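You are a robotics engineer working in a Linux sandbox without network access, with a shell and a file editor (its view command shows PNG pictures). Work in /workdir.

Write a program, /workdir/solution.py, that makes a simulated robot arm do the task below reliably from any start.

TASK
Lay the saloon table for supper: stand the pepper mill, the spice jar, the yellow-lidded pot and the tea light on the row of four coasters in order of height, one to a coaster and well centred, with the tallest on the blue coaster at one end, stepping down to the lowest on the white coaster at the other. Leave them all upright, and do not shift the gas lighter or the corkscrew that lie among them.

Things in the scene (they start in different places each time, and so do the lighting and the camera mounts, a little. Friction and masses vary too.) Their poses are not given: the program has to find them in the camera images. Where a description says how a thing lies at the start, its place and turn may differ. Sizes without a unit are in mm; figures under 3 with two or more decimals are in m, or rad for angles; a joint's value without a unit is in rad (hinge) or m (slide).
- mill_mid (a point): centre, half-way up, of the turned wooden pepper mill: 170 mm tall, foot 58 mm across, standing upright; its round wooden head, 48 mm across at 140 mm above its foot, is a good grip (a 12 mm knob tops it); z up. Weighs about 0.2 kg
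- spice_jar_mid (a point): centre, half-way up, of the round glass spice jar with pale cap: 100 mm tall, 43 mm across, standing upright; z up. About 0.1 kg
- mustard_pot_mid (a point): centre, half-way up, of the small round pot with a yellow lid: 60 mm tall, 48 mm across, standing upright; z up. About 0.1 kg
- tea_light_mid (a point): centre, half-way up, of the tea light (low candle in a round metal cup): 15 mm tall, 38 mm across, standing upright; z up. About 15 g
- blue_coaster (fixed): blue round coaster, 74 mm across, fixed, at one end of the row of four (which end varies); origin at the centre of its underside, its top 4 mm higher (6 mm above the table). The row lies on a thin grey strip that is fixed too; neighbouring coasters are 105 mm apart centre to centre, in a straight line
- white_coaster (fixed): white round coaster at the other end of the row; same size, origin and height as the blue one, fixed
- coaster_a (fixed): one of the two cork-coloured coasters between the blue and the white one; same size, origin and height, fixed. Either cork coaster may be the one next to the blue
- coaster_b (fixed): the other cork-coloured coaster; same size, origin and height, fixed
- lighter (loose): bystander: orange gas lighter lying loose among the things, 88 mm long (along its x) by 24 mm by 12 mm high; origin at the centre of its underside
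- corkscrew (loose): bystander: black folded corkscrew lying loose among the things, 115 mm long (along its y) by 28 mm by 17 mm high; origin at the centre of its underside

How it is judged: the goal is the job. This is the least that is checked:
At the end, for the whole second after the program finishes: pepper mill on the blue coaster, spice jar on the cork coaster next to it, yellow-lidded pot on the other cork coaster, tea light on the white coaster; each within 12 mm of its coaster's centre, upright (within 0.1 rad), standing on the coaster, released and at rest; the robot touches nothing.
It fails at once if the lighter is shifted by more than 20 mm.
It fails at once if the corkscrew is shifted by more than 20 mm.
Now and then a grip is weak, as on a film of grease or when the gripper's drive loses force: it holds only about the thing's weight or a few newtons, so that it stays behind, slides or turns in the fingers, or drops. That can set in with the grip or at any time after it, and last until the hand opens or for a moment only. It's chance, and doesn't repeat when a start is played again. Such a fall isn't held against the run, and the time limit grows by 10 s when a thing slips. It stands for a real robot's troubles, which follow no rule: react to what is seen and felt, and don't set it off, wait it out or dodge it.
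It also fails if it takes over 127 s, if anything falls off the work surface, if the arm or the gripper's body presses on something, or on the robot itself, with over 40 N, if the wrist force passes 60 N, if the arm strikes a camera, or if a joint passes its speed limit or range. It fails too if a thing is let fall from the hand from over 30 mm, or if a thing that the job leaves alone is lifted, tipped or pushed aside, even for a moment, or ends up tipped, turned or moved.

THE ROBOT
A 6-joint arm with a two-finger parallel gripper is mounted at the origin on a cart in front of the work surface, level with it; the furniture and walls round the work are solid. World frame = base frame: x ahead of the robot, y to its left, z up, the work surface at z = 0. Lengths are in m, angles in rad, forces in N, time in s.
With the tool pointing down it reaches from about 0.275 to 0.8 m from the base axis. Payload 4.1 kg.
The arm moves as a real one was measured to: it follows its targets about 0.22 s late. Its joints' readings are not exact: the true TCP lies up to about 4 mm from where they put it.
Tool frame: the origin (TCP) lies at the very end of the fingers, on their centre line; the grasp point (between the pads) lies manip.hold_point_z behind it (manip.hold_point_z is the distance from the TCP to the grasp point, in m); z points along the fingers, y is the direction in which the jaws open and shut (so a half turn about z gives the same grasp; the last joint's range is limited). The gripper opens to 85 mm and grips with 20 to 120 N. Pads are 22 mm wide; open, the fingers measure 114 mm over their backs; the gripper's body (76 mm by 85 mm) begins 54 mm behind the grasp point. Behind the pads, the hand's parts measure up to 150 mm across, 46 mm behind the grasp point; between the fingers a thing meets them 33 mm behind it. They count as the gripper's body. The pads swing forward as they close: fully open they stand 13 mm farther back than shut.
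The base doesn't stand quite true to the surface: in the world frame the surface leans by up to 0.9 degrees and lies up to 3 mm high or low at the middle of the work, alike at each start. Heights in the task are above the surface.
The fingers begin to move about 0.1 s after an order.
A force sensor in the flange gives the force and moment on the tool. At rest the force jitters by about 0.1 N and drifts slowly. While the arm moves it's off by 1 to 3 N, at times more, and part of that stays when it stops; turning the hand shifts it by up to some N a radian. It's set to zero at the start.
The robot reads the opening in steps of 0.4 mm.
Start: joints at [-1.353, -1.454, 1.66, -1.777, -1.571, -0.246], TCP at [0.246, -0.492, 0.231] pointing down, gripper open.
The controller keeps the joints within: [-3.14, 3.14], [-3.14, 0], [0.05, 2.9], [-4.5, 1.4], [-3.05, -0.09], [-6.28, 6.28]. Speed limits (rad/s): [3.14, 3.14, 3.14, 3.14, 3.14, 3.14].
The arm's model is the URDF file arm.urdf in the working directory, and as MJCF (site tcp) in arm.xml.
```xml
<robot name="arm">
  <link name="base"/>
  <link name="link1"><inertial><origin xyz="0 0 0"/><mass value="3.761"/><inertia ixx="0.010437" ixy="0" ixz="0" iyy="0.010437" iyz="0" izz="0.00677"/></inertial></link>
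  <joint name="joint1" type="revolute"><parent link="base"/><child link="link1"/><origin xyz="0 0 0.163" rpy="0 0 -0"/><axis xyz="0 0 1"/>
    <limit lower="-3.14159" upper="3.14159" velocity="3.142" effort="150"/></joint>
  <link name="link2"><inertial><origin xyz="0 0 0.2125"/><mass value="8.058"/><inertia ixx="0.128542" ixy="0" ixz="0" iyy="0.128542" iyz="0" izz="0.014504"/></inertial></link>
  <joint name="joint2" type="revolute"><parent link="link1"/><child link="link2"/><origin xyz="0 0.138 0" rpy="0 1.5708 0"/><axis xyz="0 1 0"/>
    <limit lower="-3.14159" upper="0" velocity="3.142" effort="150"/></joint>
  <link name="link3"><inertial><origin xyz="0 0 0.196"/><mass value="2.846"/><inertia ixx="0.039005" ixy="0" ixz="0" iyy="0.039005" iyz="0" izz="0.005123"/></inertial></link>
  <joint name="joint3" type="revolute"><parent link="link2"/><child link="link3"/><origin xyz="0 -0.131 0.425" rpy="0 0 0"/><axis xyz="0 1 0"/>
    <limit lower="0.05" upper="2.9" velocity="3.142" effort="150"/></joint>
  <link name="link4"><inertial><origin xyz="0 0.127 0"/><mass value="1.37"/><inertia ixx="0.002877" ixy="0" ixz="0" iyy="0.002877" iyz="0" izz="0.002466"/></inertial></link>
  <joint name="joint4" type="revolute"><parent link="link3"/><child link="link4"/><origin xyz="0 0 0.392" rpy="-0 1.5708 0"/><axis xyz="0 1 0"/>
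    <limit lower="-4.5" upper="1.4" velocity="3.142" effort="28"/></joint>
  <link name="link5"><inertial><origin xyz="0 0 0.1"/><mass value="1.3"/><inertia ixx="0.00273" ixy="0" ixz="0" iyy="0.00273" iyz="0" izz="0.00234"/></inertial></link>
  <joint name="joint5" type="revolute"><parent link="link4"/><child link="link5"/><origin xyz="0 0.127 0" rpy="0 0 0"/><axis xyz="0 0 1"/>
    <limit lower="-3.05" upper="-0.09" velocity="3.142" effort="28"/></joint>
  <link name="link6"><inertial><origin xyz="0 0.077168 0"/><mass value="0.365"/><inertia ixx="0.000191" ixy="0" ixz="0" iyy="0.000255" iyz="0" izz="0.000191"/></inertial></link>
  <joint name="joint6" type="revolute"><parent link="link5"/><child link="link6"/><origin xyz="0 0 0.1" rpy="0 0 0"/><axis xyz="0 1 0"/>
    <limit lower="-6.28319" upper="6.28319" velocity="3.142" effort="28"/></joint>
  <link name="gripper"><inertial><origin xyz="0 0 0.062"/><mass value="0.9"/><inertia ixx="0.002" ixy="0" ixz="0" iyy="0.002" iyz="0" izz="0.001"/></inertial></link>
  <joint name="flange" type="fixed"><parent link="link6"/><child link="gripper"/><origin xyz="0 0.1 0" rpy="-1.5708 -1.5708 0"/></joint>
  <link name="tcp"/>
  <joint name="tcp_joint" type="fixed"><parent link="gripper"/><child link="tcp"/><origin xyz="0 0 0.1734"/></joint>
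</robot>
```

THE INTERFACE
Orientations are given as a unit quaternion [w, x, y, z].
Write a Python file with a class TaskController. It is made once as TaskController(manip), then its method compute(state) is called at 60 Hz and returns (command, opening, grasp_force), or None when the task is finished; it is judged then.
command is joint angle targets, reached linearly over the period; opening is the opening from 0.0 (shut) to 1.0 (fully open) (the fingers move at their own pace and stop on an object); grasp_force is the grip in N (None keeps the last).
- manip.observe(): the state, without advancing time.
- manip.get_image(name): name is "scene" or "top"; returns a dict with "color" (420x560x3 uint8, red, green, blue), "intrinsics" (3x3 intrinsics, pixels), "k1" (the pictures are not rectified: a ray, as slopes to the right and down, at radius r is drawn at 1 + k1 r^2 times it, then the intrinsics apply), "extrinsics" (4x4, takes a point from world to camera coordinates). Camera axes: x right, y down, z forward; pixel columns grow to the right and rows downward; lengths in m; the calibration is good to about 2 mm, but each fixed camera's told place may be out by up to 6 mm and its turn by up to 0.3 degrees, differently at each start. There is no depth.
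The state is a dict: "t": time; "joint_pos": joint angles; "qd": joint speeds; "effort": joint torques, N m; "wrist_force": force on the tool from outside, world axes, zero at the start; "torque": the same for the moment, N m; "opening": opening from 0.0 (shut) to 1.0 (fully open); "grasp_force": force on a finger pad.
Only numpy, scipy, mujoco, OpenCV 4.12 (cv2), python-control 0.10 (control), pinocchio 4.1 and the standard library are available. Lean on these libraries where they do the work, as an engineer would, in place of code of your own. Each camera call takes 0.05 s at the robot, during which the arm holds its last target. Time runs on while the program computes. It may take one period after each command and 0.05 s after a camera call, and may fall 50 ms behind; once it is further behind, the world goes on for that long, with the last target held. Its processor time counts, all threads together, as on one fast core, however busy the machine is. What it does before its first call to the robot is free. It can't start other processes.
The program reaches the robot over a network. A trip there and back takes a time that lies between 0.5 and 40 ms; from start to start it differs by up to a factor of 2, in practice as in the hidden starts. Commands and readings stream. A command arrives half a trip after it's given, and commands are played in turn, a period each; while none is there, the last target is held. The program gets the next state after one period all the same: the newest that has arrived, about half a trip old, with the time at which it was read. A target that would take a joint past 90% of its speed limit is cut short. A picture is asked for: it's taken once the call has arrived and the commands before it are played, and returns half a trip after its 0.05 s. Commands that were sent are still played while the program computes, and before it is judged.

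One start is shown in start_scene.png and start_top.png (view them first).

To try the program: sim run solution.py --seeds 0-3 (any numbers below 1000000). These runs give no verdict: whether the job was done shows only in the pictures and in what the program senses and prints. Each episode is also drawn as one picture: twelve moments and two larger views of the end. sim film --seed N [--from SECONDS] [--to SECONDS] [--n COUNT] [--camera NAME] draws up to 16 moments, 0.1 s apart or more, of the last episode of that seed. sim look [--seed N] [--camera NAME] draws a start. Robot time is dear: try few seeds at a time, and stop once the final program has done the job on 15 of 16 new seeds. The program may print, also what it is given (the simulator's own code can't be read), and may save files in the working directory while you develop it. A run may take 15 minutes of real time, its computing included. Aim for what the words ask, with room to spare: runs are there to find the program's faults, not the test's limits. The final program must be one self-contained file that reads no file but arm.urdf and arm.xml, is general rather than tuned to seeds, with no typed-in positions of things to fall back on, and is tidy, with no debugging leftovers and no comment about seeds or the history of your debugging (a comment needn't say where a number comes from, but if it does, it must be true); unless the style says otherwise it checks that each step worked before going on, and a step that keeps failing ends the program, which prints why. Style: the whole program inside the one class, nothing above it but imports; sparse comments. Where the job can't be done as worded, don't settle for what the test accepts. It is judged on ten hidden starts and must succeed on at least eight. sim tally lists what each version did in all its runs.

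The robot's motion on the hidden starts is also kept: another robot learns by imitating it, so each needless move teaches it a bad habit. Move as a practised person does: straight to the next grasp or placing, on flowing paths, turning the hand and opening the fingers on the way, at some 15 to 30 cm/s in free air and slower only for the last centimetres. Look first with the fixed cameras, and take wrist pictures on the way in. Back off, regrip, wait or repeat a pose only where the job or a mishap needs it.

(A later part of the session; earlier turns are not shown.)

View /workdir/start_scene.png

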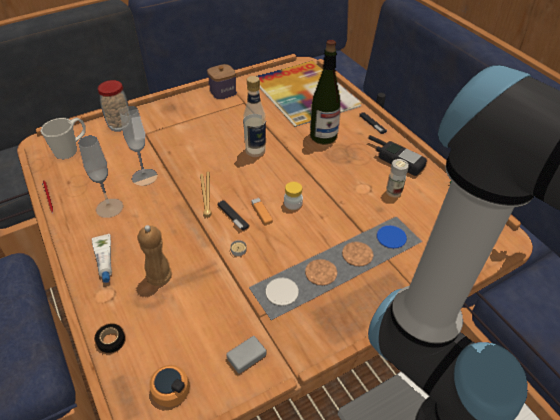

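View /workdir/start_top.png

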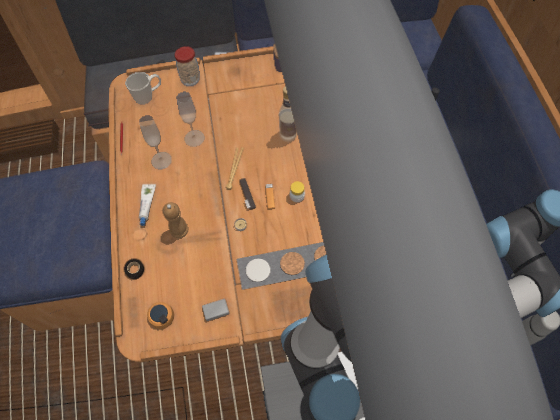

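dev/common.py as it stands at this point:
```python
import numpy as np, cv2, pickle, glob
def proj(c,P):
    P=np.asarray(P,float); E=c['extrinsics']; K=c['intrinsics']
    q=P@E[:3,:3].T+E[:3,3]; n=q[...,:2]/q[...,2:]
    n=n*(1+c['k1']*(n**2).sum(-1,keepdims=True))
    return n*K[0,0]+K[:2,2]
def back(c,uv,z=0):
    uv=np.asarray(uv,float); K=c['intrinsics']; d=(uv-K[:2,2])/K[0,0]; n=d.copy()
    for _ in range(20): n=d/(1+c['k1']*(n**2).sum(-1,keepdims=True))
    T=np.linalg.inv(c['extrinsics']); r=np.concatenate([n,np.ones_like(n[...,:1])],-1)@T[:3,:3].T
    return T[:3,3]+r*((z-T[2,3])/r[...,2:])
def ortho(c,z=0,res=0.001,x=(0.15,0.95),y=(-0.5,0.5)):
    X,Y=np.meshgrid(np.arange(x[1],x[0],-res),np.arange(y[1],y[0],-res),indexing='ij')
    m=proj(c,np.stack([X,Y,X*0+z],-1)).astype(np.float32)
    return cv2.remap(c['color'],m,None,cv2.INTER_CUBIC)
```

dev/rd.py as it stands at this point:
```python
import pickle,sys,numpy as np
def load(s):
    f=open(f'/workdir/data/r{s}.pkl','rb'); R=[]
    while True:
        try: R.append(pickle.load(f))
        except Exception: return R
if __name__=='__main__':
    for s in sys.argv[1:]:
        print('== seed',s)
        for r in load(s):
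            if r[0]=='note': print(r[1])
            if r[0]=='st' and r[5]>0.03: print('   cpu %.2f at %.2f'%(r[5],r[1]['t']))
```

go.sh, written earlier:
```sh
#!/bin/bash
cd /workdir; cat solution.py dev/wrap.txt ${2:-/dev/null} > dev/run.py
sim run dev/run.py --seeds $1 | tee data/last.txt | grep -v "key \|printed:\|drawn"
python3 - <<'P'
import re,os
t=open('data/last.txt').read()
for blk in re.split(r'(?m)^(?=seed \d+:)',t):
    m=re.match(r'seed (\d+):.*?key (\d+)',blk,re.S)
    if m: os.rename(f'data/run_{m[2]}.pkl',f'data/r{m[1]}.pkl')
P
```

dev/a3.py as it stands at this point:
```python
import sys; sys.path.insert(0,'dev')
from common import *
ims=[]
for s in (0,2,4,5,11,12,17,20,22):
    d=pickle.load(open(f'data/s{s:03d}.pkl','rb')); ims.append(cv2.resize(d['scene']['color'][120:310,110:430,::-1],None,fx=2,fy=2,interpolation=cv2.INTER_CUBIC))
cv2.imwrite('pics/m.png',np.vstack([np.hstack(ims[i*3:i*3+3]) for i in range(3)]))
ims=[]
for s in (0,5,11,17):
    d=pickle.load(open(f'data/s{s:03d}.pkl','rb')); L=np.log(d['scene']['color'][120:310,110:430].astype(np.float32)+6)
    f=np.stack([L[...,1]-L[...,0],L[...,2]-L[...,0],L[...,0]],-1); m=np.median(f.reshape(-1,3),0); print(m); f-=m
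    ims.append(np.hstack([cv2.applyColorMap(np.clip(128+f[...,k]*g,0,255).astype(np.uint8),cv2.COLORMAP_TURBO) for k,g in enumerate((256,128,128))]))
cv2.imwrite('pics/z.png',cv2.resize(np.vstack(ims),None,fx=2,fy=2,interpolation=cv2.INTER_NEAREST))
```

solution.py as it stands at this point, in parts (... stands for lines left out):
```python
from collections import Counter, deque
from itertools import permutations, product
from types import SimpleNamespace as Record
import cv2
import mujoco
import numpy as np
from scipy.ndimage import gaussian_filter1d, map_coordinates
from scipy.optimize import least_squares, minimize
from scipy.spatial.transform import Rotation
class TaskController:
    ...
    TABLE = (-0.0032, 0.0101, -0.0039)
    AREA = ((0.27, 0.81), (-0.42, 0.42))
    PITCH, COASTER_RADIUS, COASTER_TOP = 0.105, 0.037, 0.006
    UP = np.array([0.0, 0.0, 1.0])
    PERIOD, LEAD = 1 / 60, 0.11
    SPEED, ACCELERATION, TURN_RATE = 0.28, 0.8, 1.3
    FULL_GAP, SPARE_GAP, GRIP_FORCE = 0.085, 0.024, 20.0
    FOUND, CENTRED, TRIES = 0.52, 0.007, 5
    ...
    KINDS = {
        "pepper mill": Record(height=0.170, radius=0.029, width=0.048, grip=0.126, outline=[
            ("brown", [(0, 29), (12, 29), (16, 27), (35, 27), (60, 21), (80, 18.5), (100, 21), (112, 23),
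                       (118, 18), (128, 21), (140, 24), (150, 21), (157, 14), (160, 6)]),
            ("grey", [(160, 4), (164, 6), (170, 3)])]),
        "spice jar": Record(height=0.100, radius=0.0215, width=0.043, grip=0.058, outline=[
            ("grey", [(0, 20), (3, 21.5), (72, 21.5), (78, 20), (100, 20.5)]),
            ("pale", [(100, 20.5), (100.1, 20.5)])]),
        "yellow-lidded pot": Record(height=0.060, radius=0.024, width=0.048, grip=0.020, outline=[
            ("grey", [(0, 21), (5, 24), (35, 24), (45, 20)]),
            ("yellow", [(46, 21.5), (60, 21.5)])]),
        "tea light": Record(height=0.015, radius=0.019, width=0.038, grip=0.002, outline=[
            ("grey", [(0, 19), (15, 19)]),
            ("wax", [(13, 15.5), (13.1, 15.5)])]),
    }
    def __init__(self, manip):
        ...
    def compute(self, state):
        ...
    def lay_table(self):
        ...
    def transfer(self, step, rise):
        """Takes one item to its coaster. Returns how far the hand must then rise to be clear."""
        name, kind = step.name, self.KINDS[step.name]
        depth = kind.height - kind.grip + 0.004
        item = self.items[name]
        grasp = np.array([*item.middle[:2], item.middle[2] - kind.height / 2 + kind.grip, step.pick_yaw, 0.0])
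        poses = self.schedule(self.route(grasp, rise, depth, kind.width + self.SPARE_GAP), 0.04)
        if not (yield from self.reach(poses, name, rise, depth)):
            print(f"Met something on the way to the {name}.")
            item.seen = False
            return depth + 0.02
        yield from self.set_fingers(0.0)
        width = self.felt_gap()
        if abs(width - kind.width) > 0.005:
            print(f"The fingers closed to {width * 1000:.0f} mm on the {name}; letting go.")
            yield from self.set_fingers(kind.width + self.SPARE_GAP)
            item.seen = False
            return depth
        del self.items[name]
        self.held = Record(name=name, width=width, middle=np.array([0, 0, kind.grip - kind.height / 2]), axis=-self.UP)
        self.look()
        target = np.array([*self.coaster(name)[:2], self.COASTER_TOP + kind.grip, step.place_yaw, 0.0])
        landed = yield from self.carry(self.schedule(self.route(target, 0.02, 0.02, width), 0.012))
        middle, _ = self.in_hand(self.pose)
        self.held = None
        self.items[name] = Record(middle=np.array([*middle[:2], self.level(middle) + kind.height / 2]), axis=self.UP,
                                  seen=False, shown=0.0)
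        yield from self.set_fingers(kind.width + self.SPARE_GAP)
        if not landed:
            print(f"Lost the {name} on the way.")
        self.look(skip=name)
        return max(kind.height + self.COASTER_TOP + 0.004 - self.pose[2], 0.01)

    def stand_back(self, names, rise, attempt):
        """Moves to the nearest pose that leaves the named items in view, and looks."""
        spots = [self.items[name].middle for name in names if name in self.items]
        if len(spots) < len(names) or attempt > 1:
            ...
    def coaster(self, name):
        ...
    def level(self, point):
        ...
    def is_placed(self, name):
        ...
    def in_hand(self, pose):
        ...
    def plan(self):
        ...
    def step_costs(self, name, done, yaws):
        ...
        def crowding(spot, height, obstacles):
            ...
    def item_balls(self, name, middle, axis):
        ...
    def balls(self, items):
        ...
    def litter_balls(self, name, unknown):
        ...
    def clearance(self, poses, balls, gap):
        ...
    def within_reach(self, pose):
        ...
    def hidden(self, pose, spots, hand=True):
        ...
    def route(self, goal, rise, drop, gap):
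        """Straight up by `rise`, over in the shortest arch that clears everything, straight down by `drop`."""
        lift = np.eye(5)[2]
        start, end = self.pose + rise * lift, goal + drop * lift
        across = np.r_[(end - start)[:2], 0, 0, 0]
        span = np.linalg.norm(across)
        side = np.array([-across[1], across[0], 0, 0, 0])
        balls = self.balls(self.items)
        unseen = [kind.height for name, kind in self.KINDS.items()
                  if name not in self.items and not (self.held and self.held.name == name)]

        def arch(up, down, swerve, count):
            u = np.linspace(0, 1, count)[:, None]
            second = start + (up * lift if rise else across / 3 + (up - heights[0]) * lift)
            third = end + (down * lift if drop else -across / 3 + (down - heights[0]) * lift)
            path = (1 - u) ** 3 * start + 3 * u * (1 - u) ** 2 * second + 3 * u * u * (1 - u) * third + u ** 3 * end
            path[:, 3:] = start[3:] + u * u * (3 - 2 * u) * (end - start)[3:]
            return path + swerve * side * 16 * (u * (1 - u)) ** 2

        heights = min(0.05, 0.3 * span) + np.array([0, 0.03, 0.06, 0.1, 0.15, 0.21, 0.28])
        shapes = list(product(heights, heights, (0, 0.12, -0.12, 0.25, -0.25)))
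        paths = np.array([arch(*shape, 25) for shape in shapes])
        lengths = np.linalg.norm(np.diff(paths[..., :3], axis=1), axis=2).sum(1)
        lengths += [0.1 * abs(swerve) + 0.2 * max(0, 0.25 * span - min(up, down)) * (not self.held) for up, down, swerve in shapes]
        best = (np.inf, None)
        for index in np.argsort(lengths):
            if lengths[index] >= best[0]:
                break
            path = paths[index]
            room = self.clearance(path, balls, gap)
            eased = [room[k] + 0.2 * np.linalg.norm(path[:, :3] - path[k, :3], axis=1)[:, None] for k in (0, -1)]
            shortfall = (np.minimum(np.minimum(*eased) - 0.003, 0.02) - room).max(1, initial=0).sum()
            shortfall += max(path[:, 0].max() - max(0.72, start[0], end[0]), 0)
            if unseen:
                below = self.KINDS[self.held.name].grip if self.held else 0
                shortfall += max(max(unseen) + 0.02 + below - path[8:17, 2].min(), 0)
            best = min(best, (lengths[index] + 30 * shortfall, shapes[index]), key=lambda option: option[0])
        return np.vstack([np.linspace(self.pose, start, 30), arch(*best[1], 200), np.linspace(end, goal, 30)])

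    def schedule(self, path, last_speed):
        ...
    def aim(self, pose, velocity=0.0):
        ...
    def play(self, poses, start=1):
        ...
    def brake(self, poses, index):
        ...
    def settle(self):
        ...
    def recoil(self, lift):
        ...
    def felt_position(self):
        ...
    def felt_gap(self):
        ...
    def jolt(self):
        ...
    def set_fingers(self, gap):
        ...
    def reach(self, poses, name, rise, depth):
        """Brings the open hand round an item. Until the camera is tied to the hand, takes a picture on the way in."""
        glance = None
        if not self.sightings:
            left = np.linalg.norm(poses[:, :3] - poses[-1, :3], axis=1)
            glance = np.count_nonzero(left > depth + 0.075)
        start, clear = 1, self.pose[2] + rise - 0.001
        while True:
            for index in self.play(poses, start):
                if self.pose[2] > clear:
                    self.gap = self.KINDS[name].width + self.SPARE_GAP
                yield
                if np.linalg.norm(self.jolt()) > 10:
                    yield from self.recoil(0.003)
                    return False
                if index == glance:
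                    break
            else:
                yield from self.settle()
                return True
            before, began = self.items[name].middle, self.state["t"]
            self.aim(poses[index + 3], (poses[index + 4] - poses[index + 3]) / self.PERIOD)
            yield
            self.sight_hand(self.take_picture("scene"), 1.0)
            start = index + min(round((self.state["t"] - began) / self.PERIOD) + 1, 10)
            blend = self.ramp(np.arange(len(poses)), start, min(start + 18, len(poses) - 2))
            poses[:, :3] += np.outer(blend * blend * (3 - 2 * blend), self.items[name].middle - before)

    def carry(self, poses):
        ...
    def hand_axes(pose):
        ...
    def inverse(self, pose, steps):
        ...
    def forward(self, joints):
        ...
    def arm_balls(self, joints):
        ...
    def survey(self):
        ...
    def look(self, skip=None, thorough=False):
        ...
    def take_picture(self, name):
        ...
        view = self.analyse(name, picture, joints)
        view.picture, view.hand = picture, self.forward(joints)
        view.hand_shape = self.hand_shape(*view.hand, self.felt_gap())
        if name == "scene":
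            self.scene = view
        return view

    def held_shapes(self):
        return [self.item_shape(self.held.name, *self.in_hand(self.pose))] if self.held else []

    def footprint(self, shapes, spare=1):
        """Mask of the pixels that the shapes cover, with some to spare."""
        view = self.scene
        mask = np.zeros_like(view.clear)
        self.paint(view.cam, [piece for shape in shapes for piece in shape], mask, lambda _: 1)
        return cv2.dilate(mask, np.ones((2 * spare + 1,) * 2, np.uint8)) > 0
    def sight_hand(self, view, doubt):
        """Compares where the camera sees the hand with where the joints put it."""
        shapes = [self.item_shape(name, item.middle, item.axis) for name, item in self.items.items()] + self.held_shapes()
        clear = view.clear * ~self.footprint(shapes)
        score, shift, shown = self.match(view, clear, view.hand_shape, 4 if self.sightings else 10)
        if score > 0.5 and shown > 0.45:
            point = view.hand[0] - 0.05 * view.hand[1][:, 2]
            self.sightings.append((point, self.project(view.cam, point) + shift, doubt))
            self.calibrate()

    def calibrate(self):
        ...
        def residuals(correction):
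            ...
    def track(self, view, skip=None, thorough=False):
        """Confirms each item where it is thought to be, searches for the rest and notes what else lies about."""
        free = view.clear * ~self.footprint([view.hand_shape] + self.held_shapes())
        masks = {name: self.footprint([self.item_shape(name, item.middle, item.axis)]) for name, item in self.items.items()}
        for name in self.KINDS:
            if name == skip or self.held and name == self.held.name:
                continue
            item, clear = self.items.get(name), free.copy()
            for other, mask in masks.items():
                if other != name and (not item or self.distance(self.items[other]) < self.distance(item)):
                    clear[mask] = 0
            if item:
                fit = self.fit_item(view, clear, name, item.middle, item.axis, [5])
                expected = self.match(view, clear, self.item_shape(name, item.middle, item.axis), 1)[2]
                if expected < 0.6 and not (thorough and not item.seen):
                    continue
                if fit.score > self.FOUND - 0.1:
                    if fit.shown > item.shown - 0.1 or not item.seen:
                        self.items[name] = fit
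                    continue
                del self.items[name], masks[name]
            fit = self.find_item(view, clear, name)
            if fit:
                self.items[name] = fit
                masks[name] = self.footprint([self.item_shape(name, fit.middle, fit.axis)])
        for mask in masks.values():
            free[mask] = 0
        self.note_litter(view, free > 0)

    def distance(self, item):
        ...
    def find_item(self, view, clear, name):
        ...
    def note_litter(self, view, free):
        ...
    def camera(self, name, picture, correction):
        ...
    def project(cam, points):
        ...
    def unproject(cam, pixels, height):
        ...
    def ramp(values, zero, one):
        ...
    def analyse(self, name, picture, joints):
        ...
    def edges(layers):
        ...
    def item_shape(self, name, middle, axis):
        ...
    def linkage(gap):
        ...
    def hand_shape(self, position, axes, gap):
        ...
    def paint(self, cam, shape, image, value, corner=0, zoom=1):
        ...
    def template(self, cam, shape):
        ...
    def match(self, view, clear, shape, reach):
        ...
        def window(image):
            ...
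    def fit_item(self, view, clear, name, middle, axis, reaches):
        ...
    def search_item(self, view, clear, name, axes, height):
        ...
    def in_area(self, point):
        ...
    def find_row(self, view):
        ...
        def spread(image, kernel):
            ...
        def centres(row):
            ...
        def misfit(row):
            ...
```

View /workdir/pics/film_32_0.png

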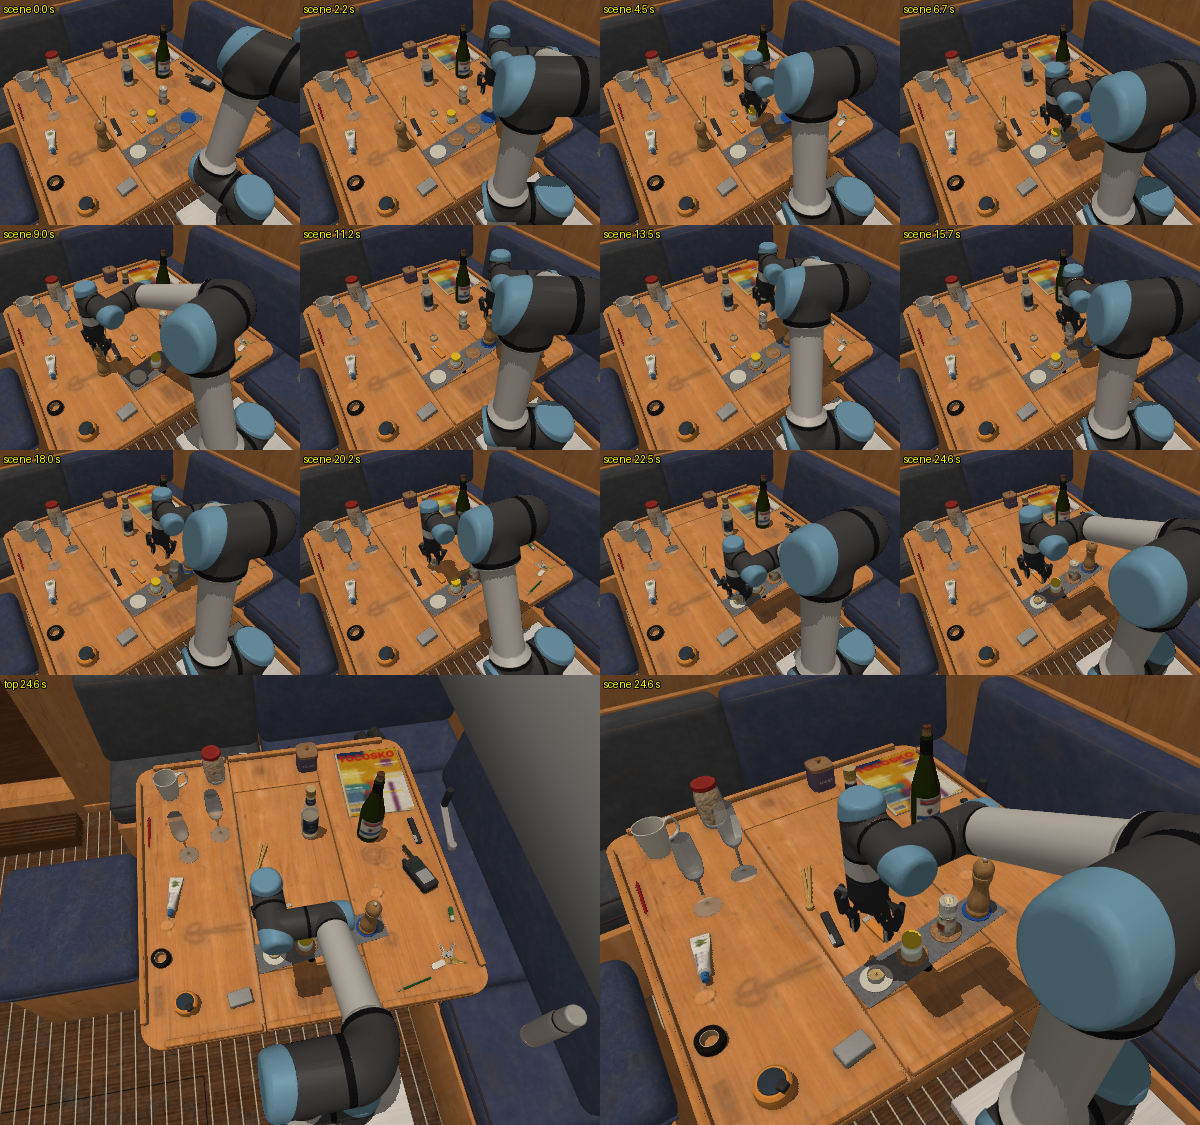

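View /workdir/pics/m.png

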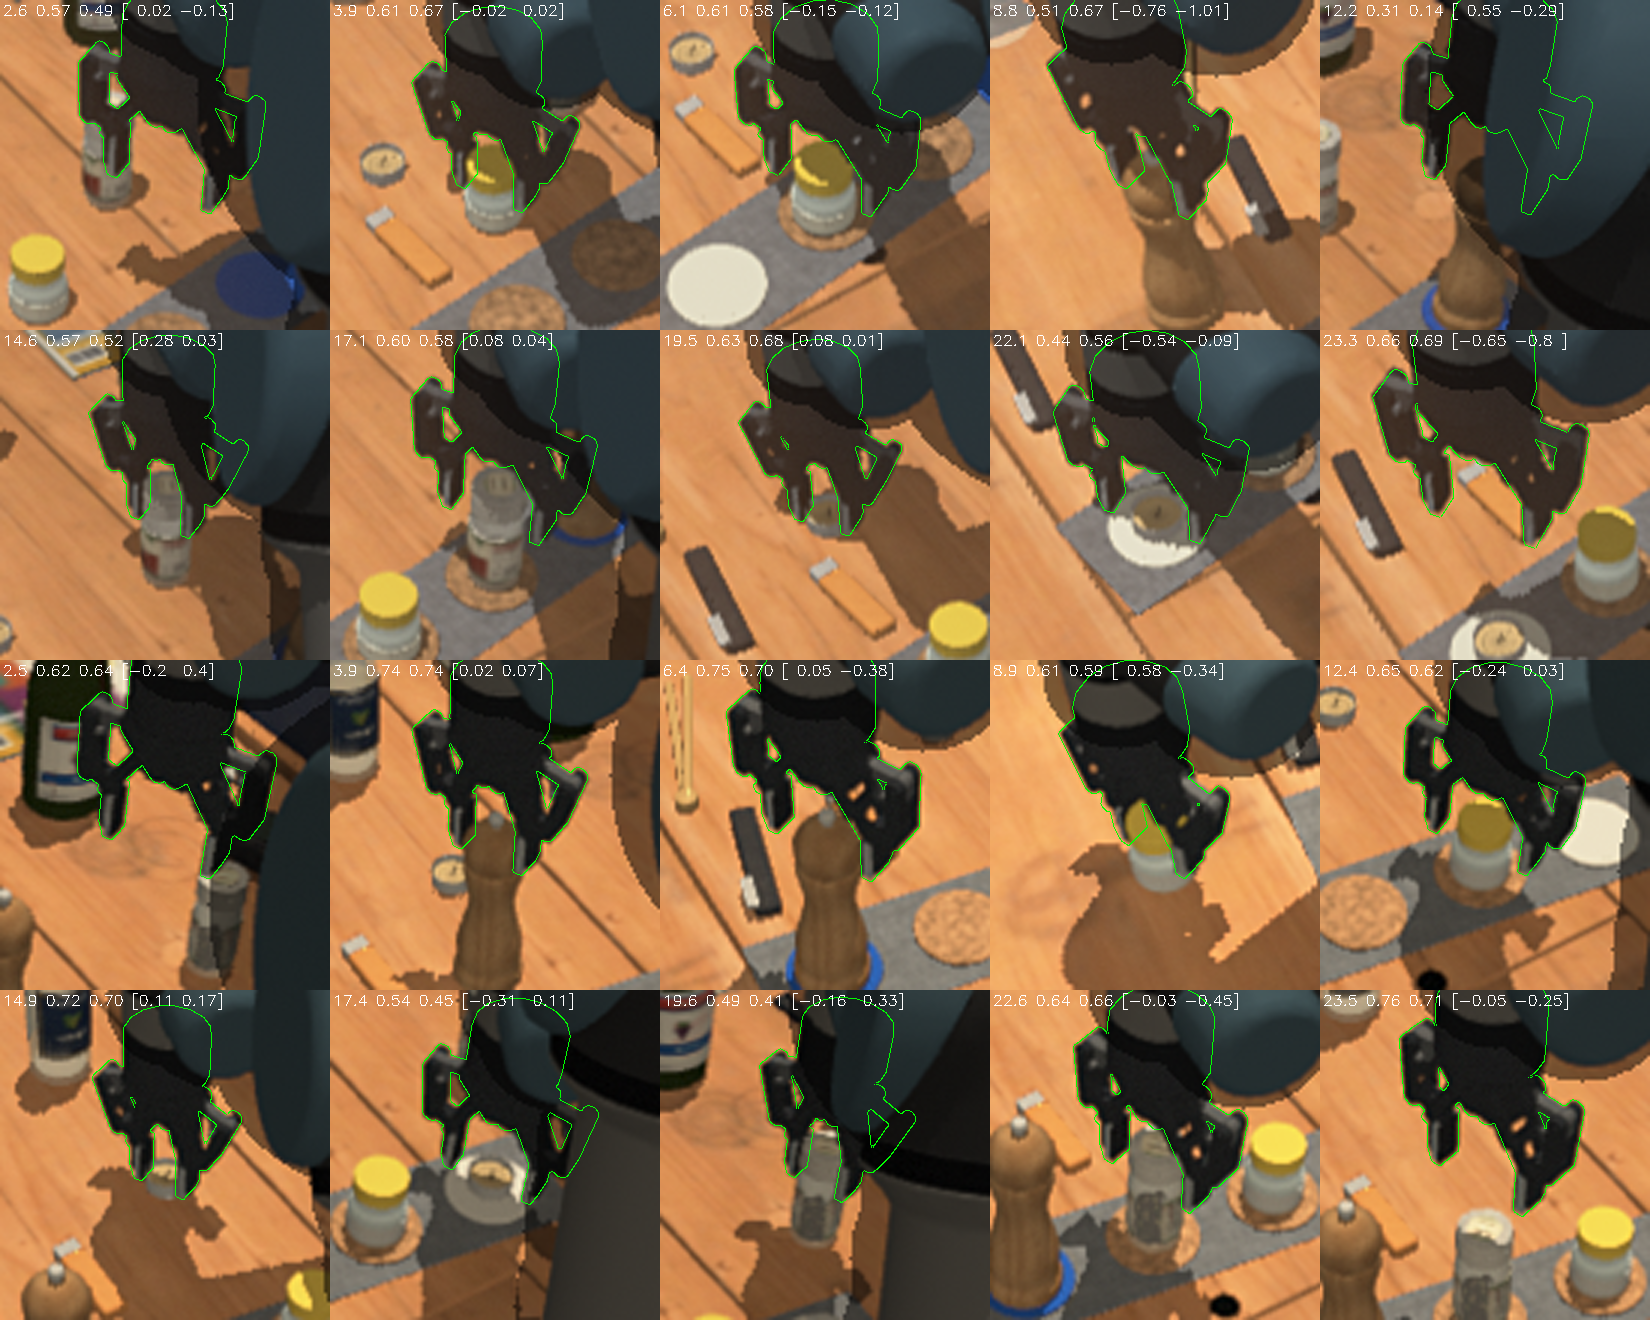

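```bash
cd /workdir; cat > dev/tr.py <<'E'
import sys; sys.path.insert(0,'.'); sys.path.insert(0,'dev')
from common import *
from rd import load
from solution import TaskController as T
c=T(None); rows=[]
for s in sys.argv[1:]:
    S=[r for r in load(s) if r[0]=='st']; t=np.array([r[1]['t'] for r in S]); P=np.array([c.forward(r[1]['joint_pos'])[0] for r in S])
    F=np.array([r[1]['wrist_force'] for r in S]); Tq=np.array([r[1]['torque'] for r in S])
    sp=np.linalg.norm(np.gradient(P,axis=0),axis=1)/np.maximum(np.gradient(t),1e-3)
    W=1800; im=np.full((420,W,3),255,np.uint8); X=t/t[-1]*(W-10)
    def pl(y,y0,k,col): cv2.polylines(im,[np.c_[X,y0-y*k].round().astype(np.int32)],False,col,1,cv2.LINE_AA)
    for k in range(int(t[-1])+1): x=int(k/t[-1]*(W-10)); cv2.line(im,(x,0),(x,420),(225,225,225)); cv2.putText(im,str(k),(x,415),0,0.4,(0,0,0))
    for y in (100,250,400): cv2.line(im,(0,y),(W,y),(180,180,180))
    for k,col in enumerate(((0,0,255),(0,160,0),(255,0,0))): pl(F[:,k],100,10,col)
    pl(np.array([r[1]['opening']*85 for r in S]),250,1.2,(0,0,0)); pl(np.array([r[1]['grasp_force'] for r in S]),250,2,(0,140,255))
    pl(P[:,2],400,500,(255,0,0)); pl(sp,400,400,(160,0,160)); cv2.putText(im,f'seed {s}: F xyz (10px/N); gap, grip; z, speed',(5,15),0,0.5,(0,0,0)); rows.append(im)
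cv2.imwrite('pics/m.png',np.vstack(rows))
E
python3 dev/tr.py 0 1
```

View /workdir/pics/m.png

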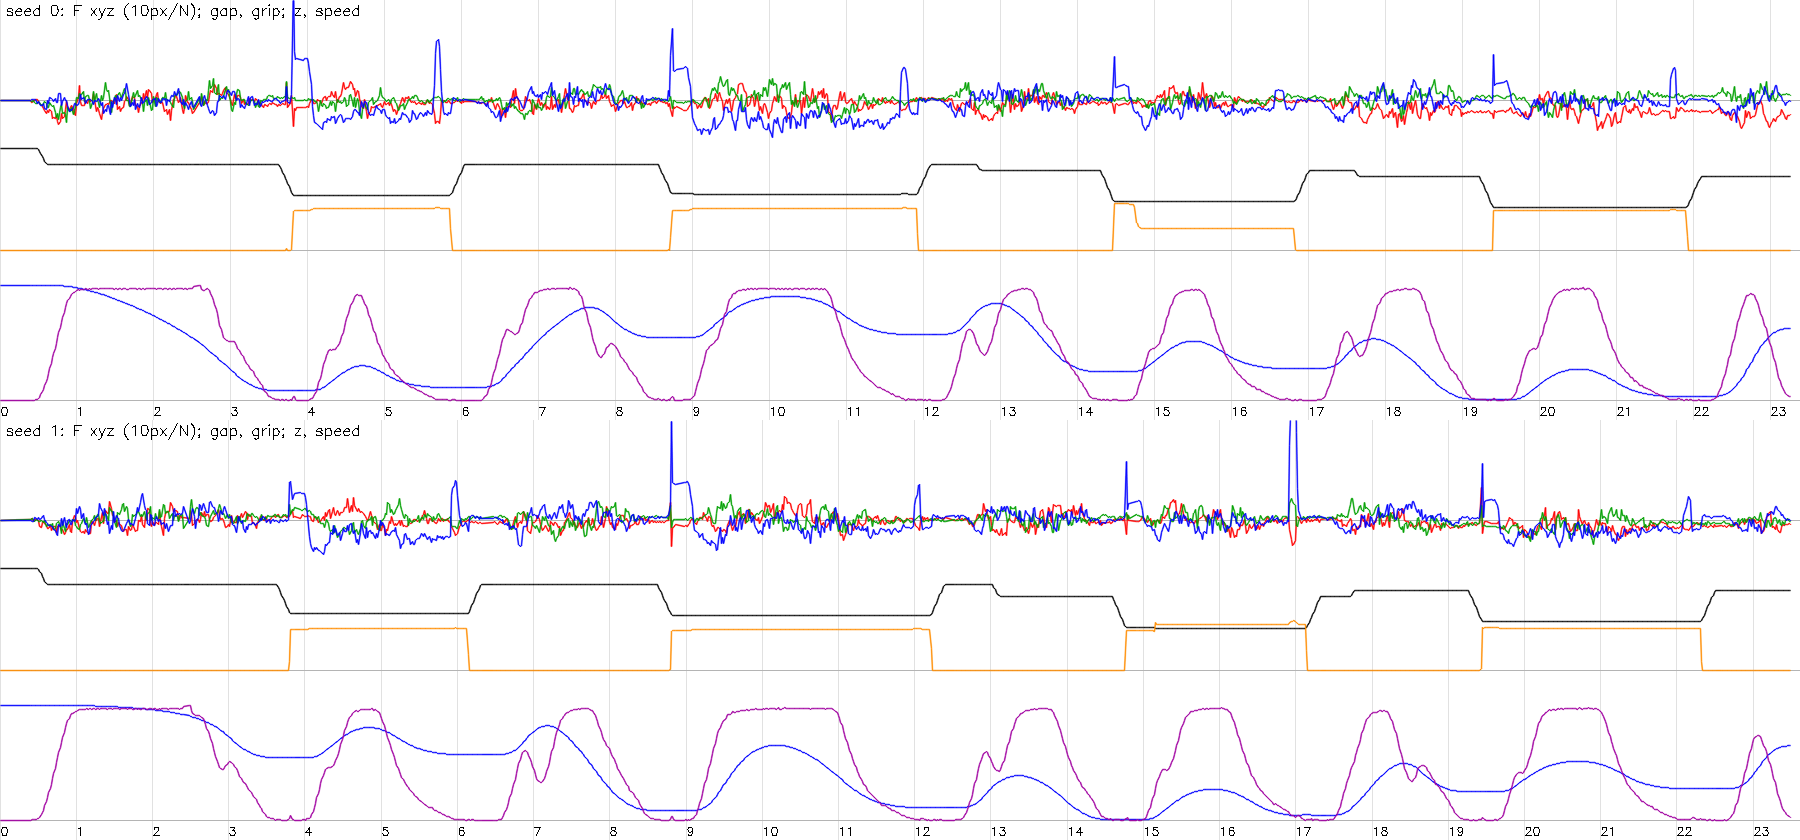

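```bash
cd /workdir; cat > dev/ed.py <<'E'
s=open('/workdir/solution.py').read()
def rep(a,b):
    global s
    assert s.count(a)==1,(s.count(a),a)
    s=s.replace(a,b)
def between(a,b,new):
    global s
    i=s.index(a); j=s.index(b,i); s=s[:i]+new+s[j:]
def save(): open('/workdir/solution.py','w').write(s)
E
python3 - <<'E'
import sys; sys.path.insert(0,'dev')
from ed import *
rep("score > 0.5 and shown > 0.45","score > 0.44 and shown > 0.35")
rep("left > depth + 0.075","left > depth + 0.05")
rep("""        del self.items[name]
        self.held = Record(name=name, width=width, middle=np.array([0, 0, kind.grip - kind.height / 2]), axis=-self.UP)
        self.look()
        target = np.array([*self.coaster(name)[:2], self.COASTER_TOP + kind.grip, step.place_yaw, 0.0])
""","""        self.look(skip=name)
        axes = self.hand_axes(self.pose)
        offset = (self.items.pop(name).middle - self.pose[:3]) @ axes * [1, 0, 1]
        self.held = Record(name=name, middle=offset, axis=item.axis @ axes)
        target = np.array([0, 0, 0, step.place_yaw, 0.0])
        target[:3] = [*self.coaster(name)[:2], self.COASTER_TOP + kind.height / 2] - self.in_hand(target)[0]
""")
rep("""        lengths = np.linalg.norm(np.diff(paths[..., :3], axis=1), axis=2).sum(1)
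        lengths += [0.1 * abs(swerve) + 0.2 * max(0, 0.25 * span - min(up, down)) * (not self.held) for up, down, swerve in shapes]
""","""        steps = np.diff(paths[..., :3], axis=1)
        strides = np.linalg.norm(steps, axis=2) + 1e-9
        bends = np.linalg.norm(np.diff(steps / strides[..., None], axis=1), axis=2) / strides[:, 1:]
        lengths = strides.sum(1) + 0.1 * np.abs(shapes)[:, 2] + (0 if self.held else 0.002 * np.minimum(bends.max(1), 100))
""")
rep("""    def held_shapes(self):
        return [self.item_shape(self.held.name, *self.in_hand(self.pose))] if self.held else []

""","")
rep(" for name, item in self.items.items()] + self.held_shapes()"," for name, item in self.items.items()]")
rep("[view.hand_shape] + self.held_shapes()","[view.hand_shape]")
rep("if name == skip or self.held and name == self.held.name:","if name == skip:")
save()
E
dev/go.sh 2-9; python3 dev/tr.py 2 3 4 5; cp pics/m.png pics/z.png; python3 dev/tr.py 6 7 8 9
```

View /workdir/pics/z.png

View /workdir/pics/m.png

```text
seed 2: ran (26.91 s, 0.4 s of it while the program computed)
  peaks (forces smoothed over 0.04 s; joint_speed as a share of its limit): {'wrist_N': 6.03, 'joint_speed': 0.31}
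    All four items stand on their coasters.
    t=25.5 FINAL {'pep': ([-1.9, 2.2], 0.7), 'tea': ([-1.1, -1.1], 0.68), 'spi': ([0.1, 0.3], 0.66), 'yel': ([-0.8, 0.4], 0.83)}
seed 3: ran (26.56 s, 0.45 s of it while the program computed)
  peaks (forces smoothed over 0.04 s; joint_speed as a share of its limit): {'wrist_N': 6.72, 'joint_speed': 0.28}
    All four items stand on their coasters.
    t=25.2 FINAL {'pep': ([0.6, 0.4], 0.81), 'tea': ([-0.1, 1.5], 0.7), 'spi': ([0.6, 0.1], 0.68), 'yel': ([-0.2, -0.1], 0.81)}
seed 4: ran (30.8 s, 0.63 s of it while the program computed)
  peaks (forces smoothed over 0.04 s; joint_speed as a share of its limit): {'wrist_N': 5.51, 'joint_speed': 0.24}
    Lost the tea light on the way.
    All four items stand on their coasters.
    t=29.4 FINAL {'yel': ([-0.2, -0.9], 0.79), 'pep': ([-0.8, 0.1], 0.8), 'spi': ([-1.2, 0.1], 0.69), 'tea': ([-1.0, 0.7], 0.59)}
seed 5: ran (27.11 s, 0.5 s of it while the program computed)
  peaks (forces smoothed over 0.04 s; joint_speed as a share of its limit): {'wrist_N': 7.39, 'joint_speed': 0.26}
    All four items stand on their coasters.
    t=25.8 FINAL {'pep': ([0.2, -0.4], 0.67), 'spi': ([0.1, 0.3], 0.7), 'yel': ([-1.3, -0.1], 0.79), 'tea': ([-1.9, 0.9], 0.58)}
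seed 6: ran (26.87 s, 0.31 s of it while the program computed)
  peaks (forces smoothed over 0.04 s; joint_speed as a share of its limit): {'wrist_N': 6.44, 'joint_speed': 0.3}
    All four items stand on their coasters.
    t=25.5 FINAL {'tea': ([-0.9, 0.3], 0.67), 'pep': ([2.7, -2.3], 0.76), 'spi': ([0.3, -0.8], 0.77), 'yel': ([-0.4, -0.3], 0.76)}
seed 7: ran (25.27 s, 0.33 s of it while the program computed)
  peaks (forces smoothed over 0.04 s; joint_speed as a share of its limit): {'wrist_N': 4.19, 'joint_speed': 0.3}
    All four items stand on their coasters.
    t=23.9 FINAL {'tea': ([-0.1, 0.4], 0.69), 'pep': ([2.5, -1.0], 0.75), 'yel': ([-0.6, 0.6], 0.81), 'spi': ([0.1, -0.6], 0.56)}
seed 8: ran (25.22 s, 0.45 s of it while the program computed)
  peaks (forces smoothed over 0.04 s; joint_speed as a share of its limit): {'wrist_N': 6.17, 'joint_speed': 0.25}
    All four items stand on their coasters.
    t=23.9 FINAL {'pep': ([-1.2, -1.0], 0.7), 'yel': ([-0.1, 0.7], 0.78), 'tea': ([-1.4, 2.8], 0.74), 'spi': ([-0.1, -0.5], 0.54)}
seed 9: ran (25.28 s, 0.44 s of it while the program computed)
  peaks (forces smoothed over 0.04 s; joint_speed as a share of its limit): {'wrist_N': 29.39, 'joint_speed': 0.27}
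    All four items stand on their coasters.
    t=23.9 FINAL {'pep': ([1.9, -0.3], 0.7), 'yel': ([-0.1, 0.1], 0.81), 'tea': ([-1.1, 0.1], 0.74), 'spi': ([-1.5, 2.0], 0.78)}
8 run
```

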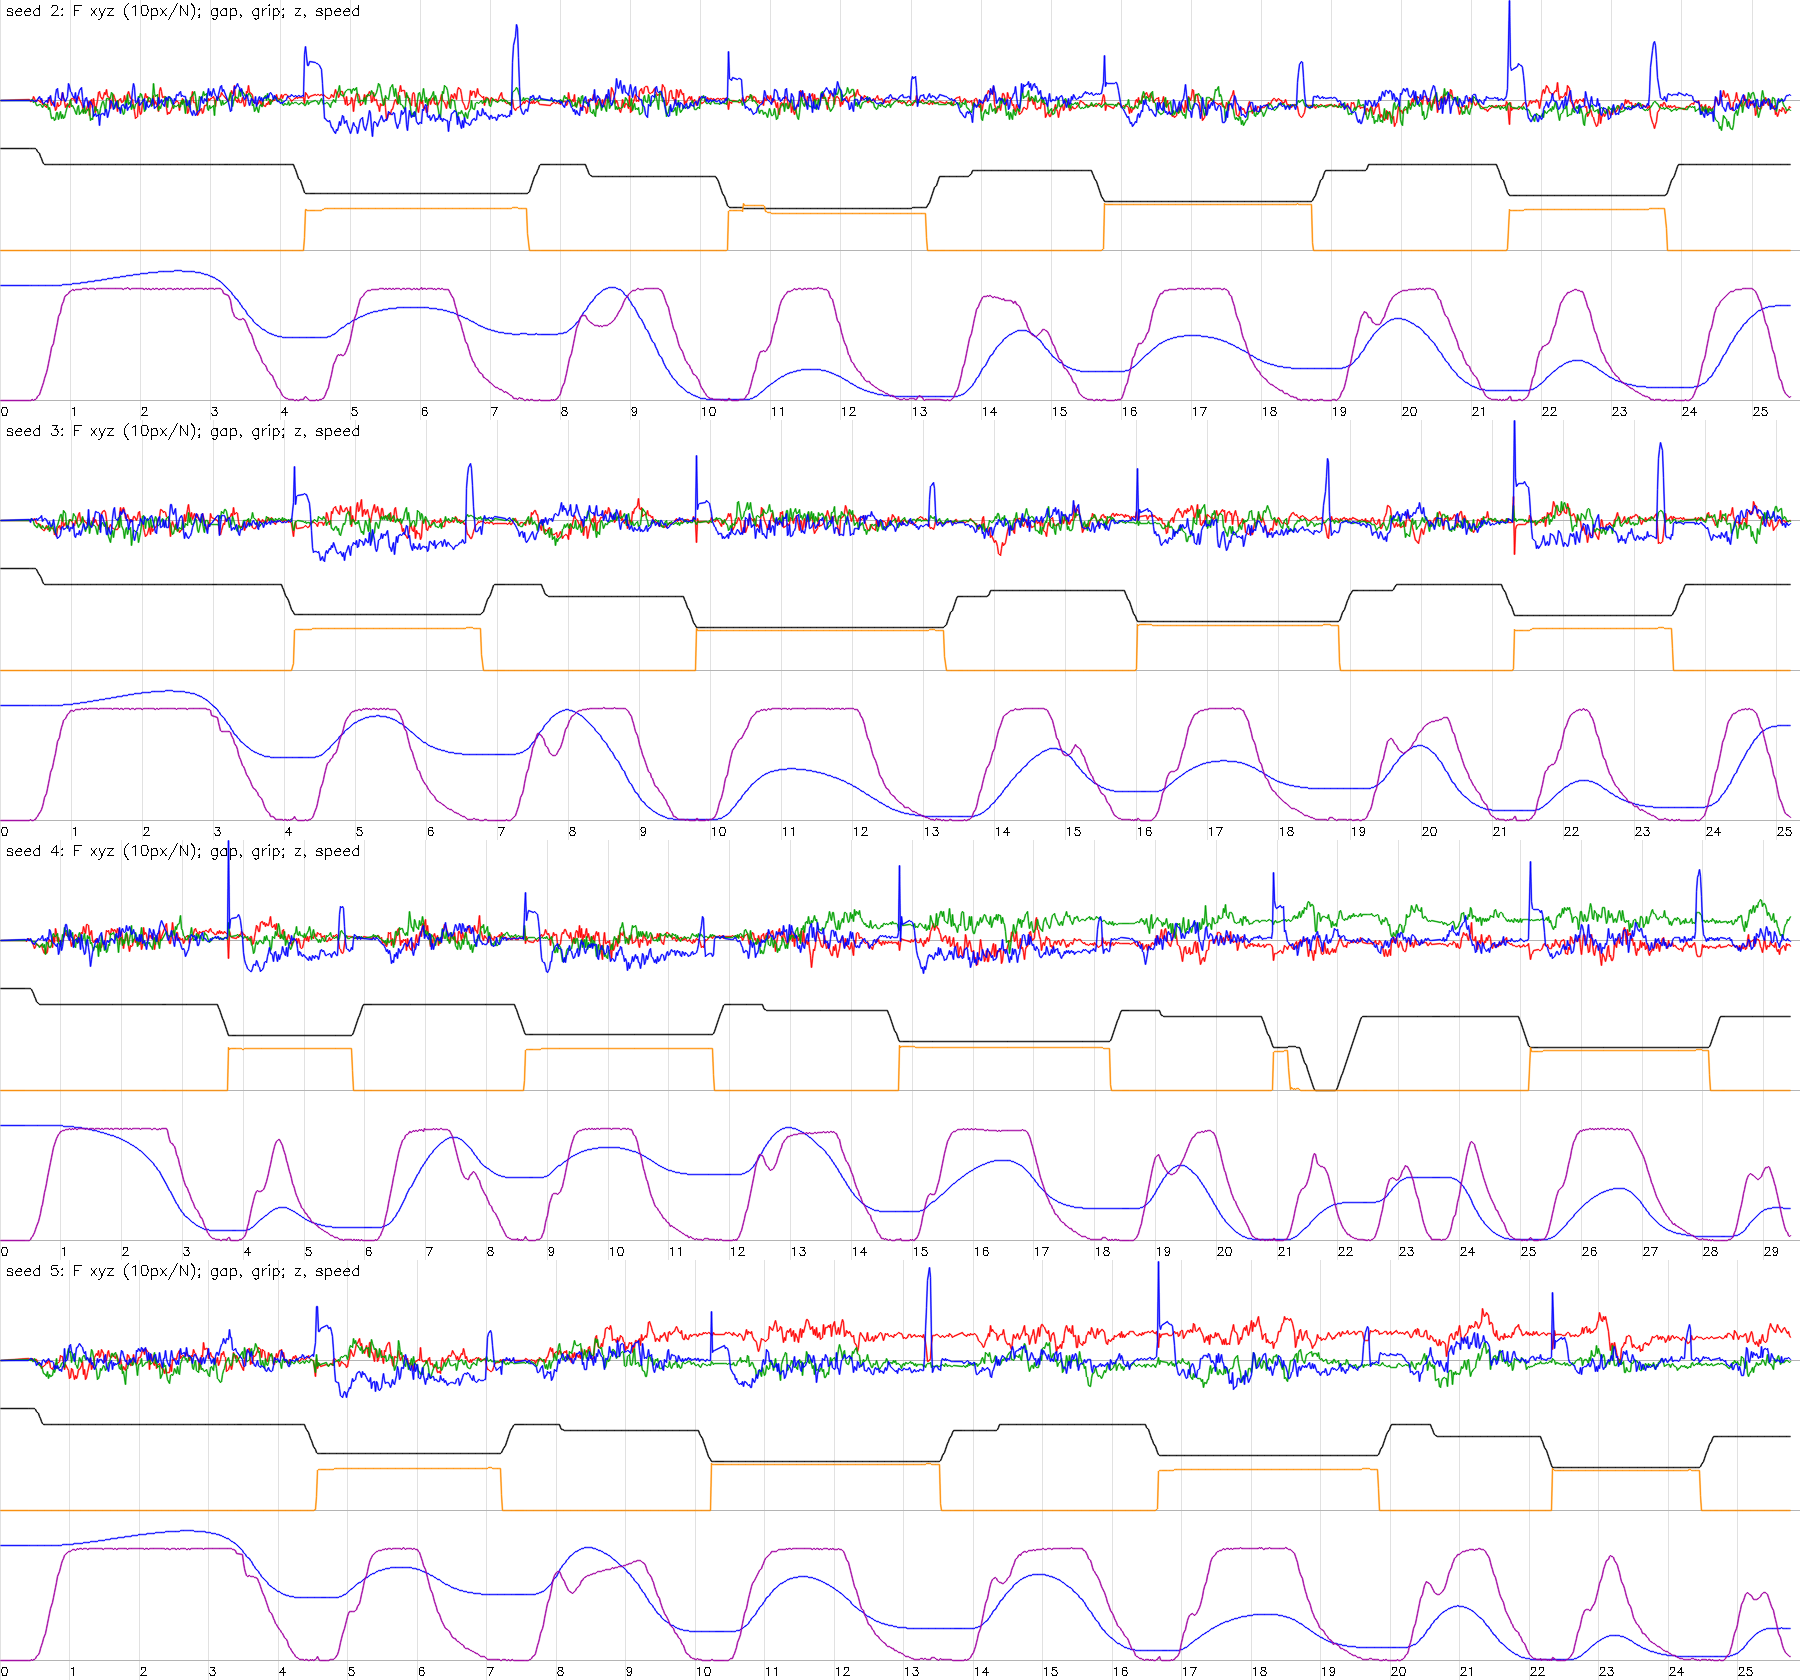

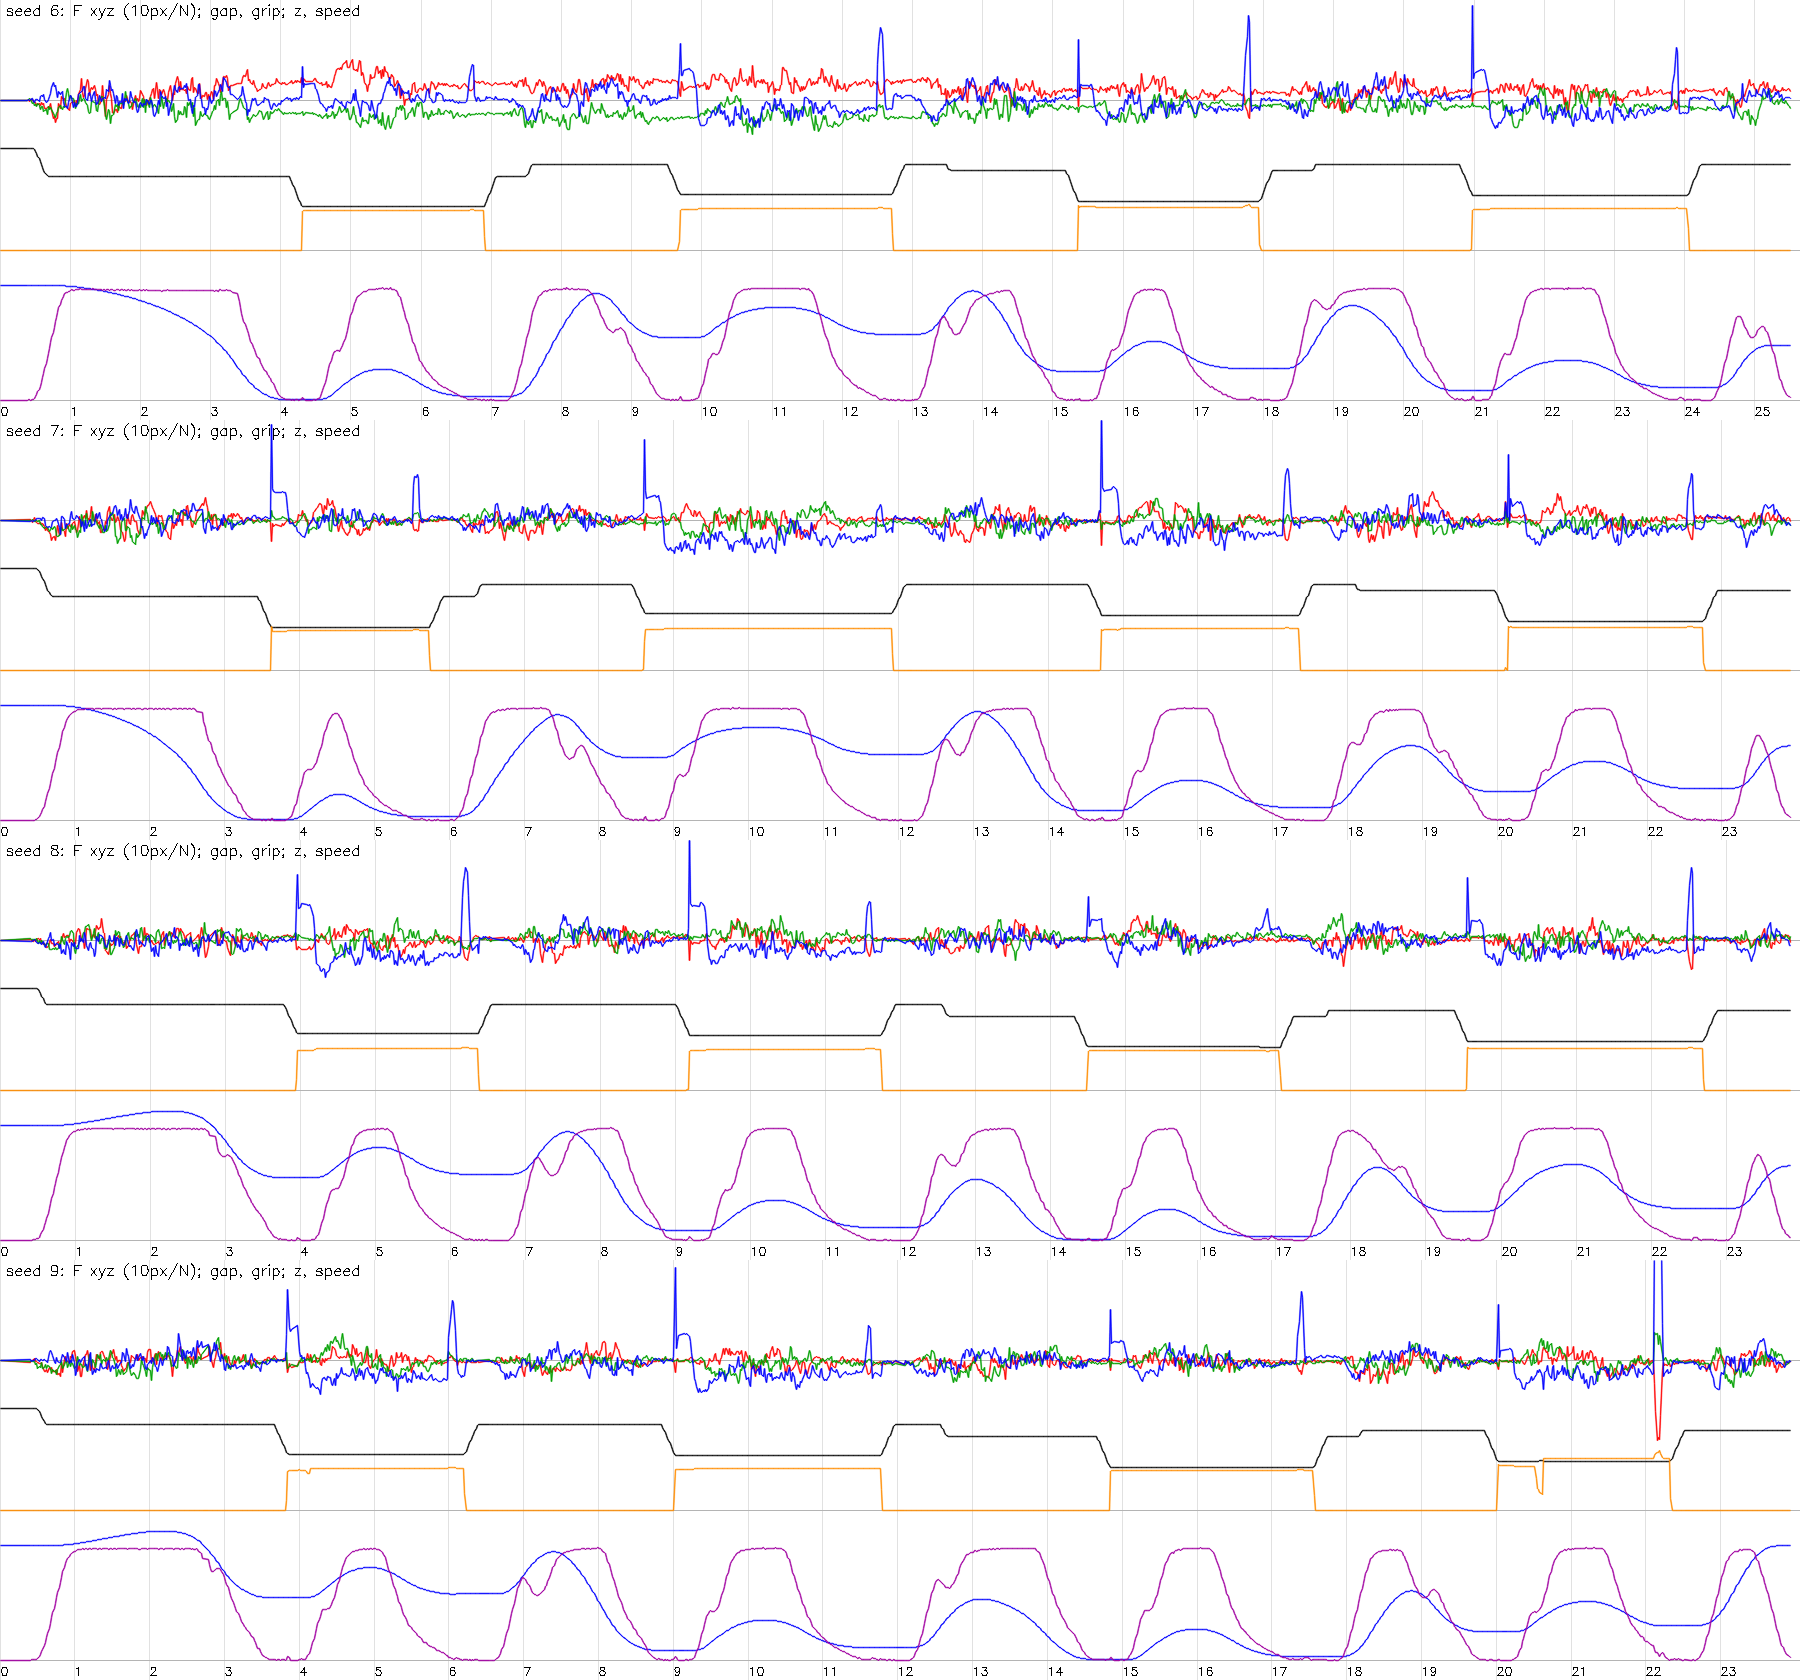

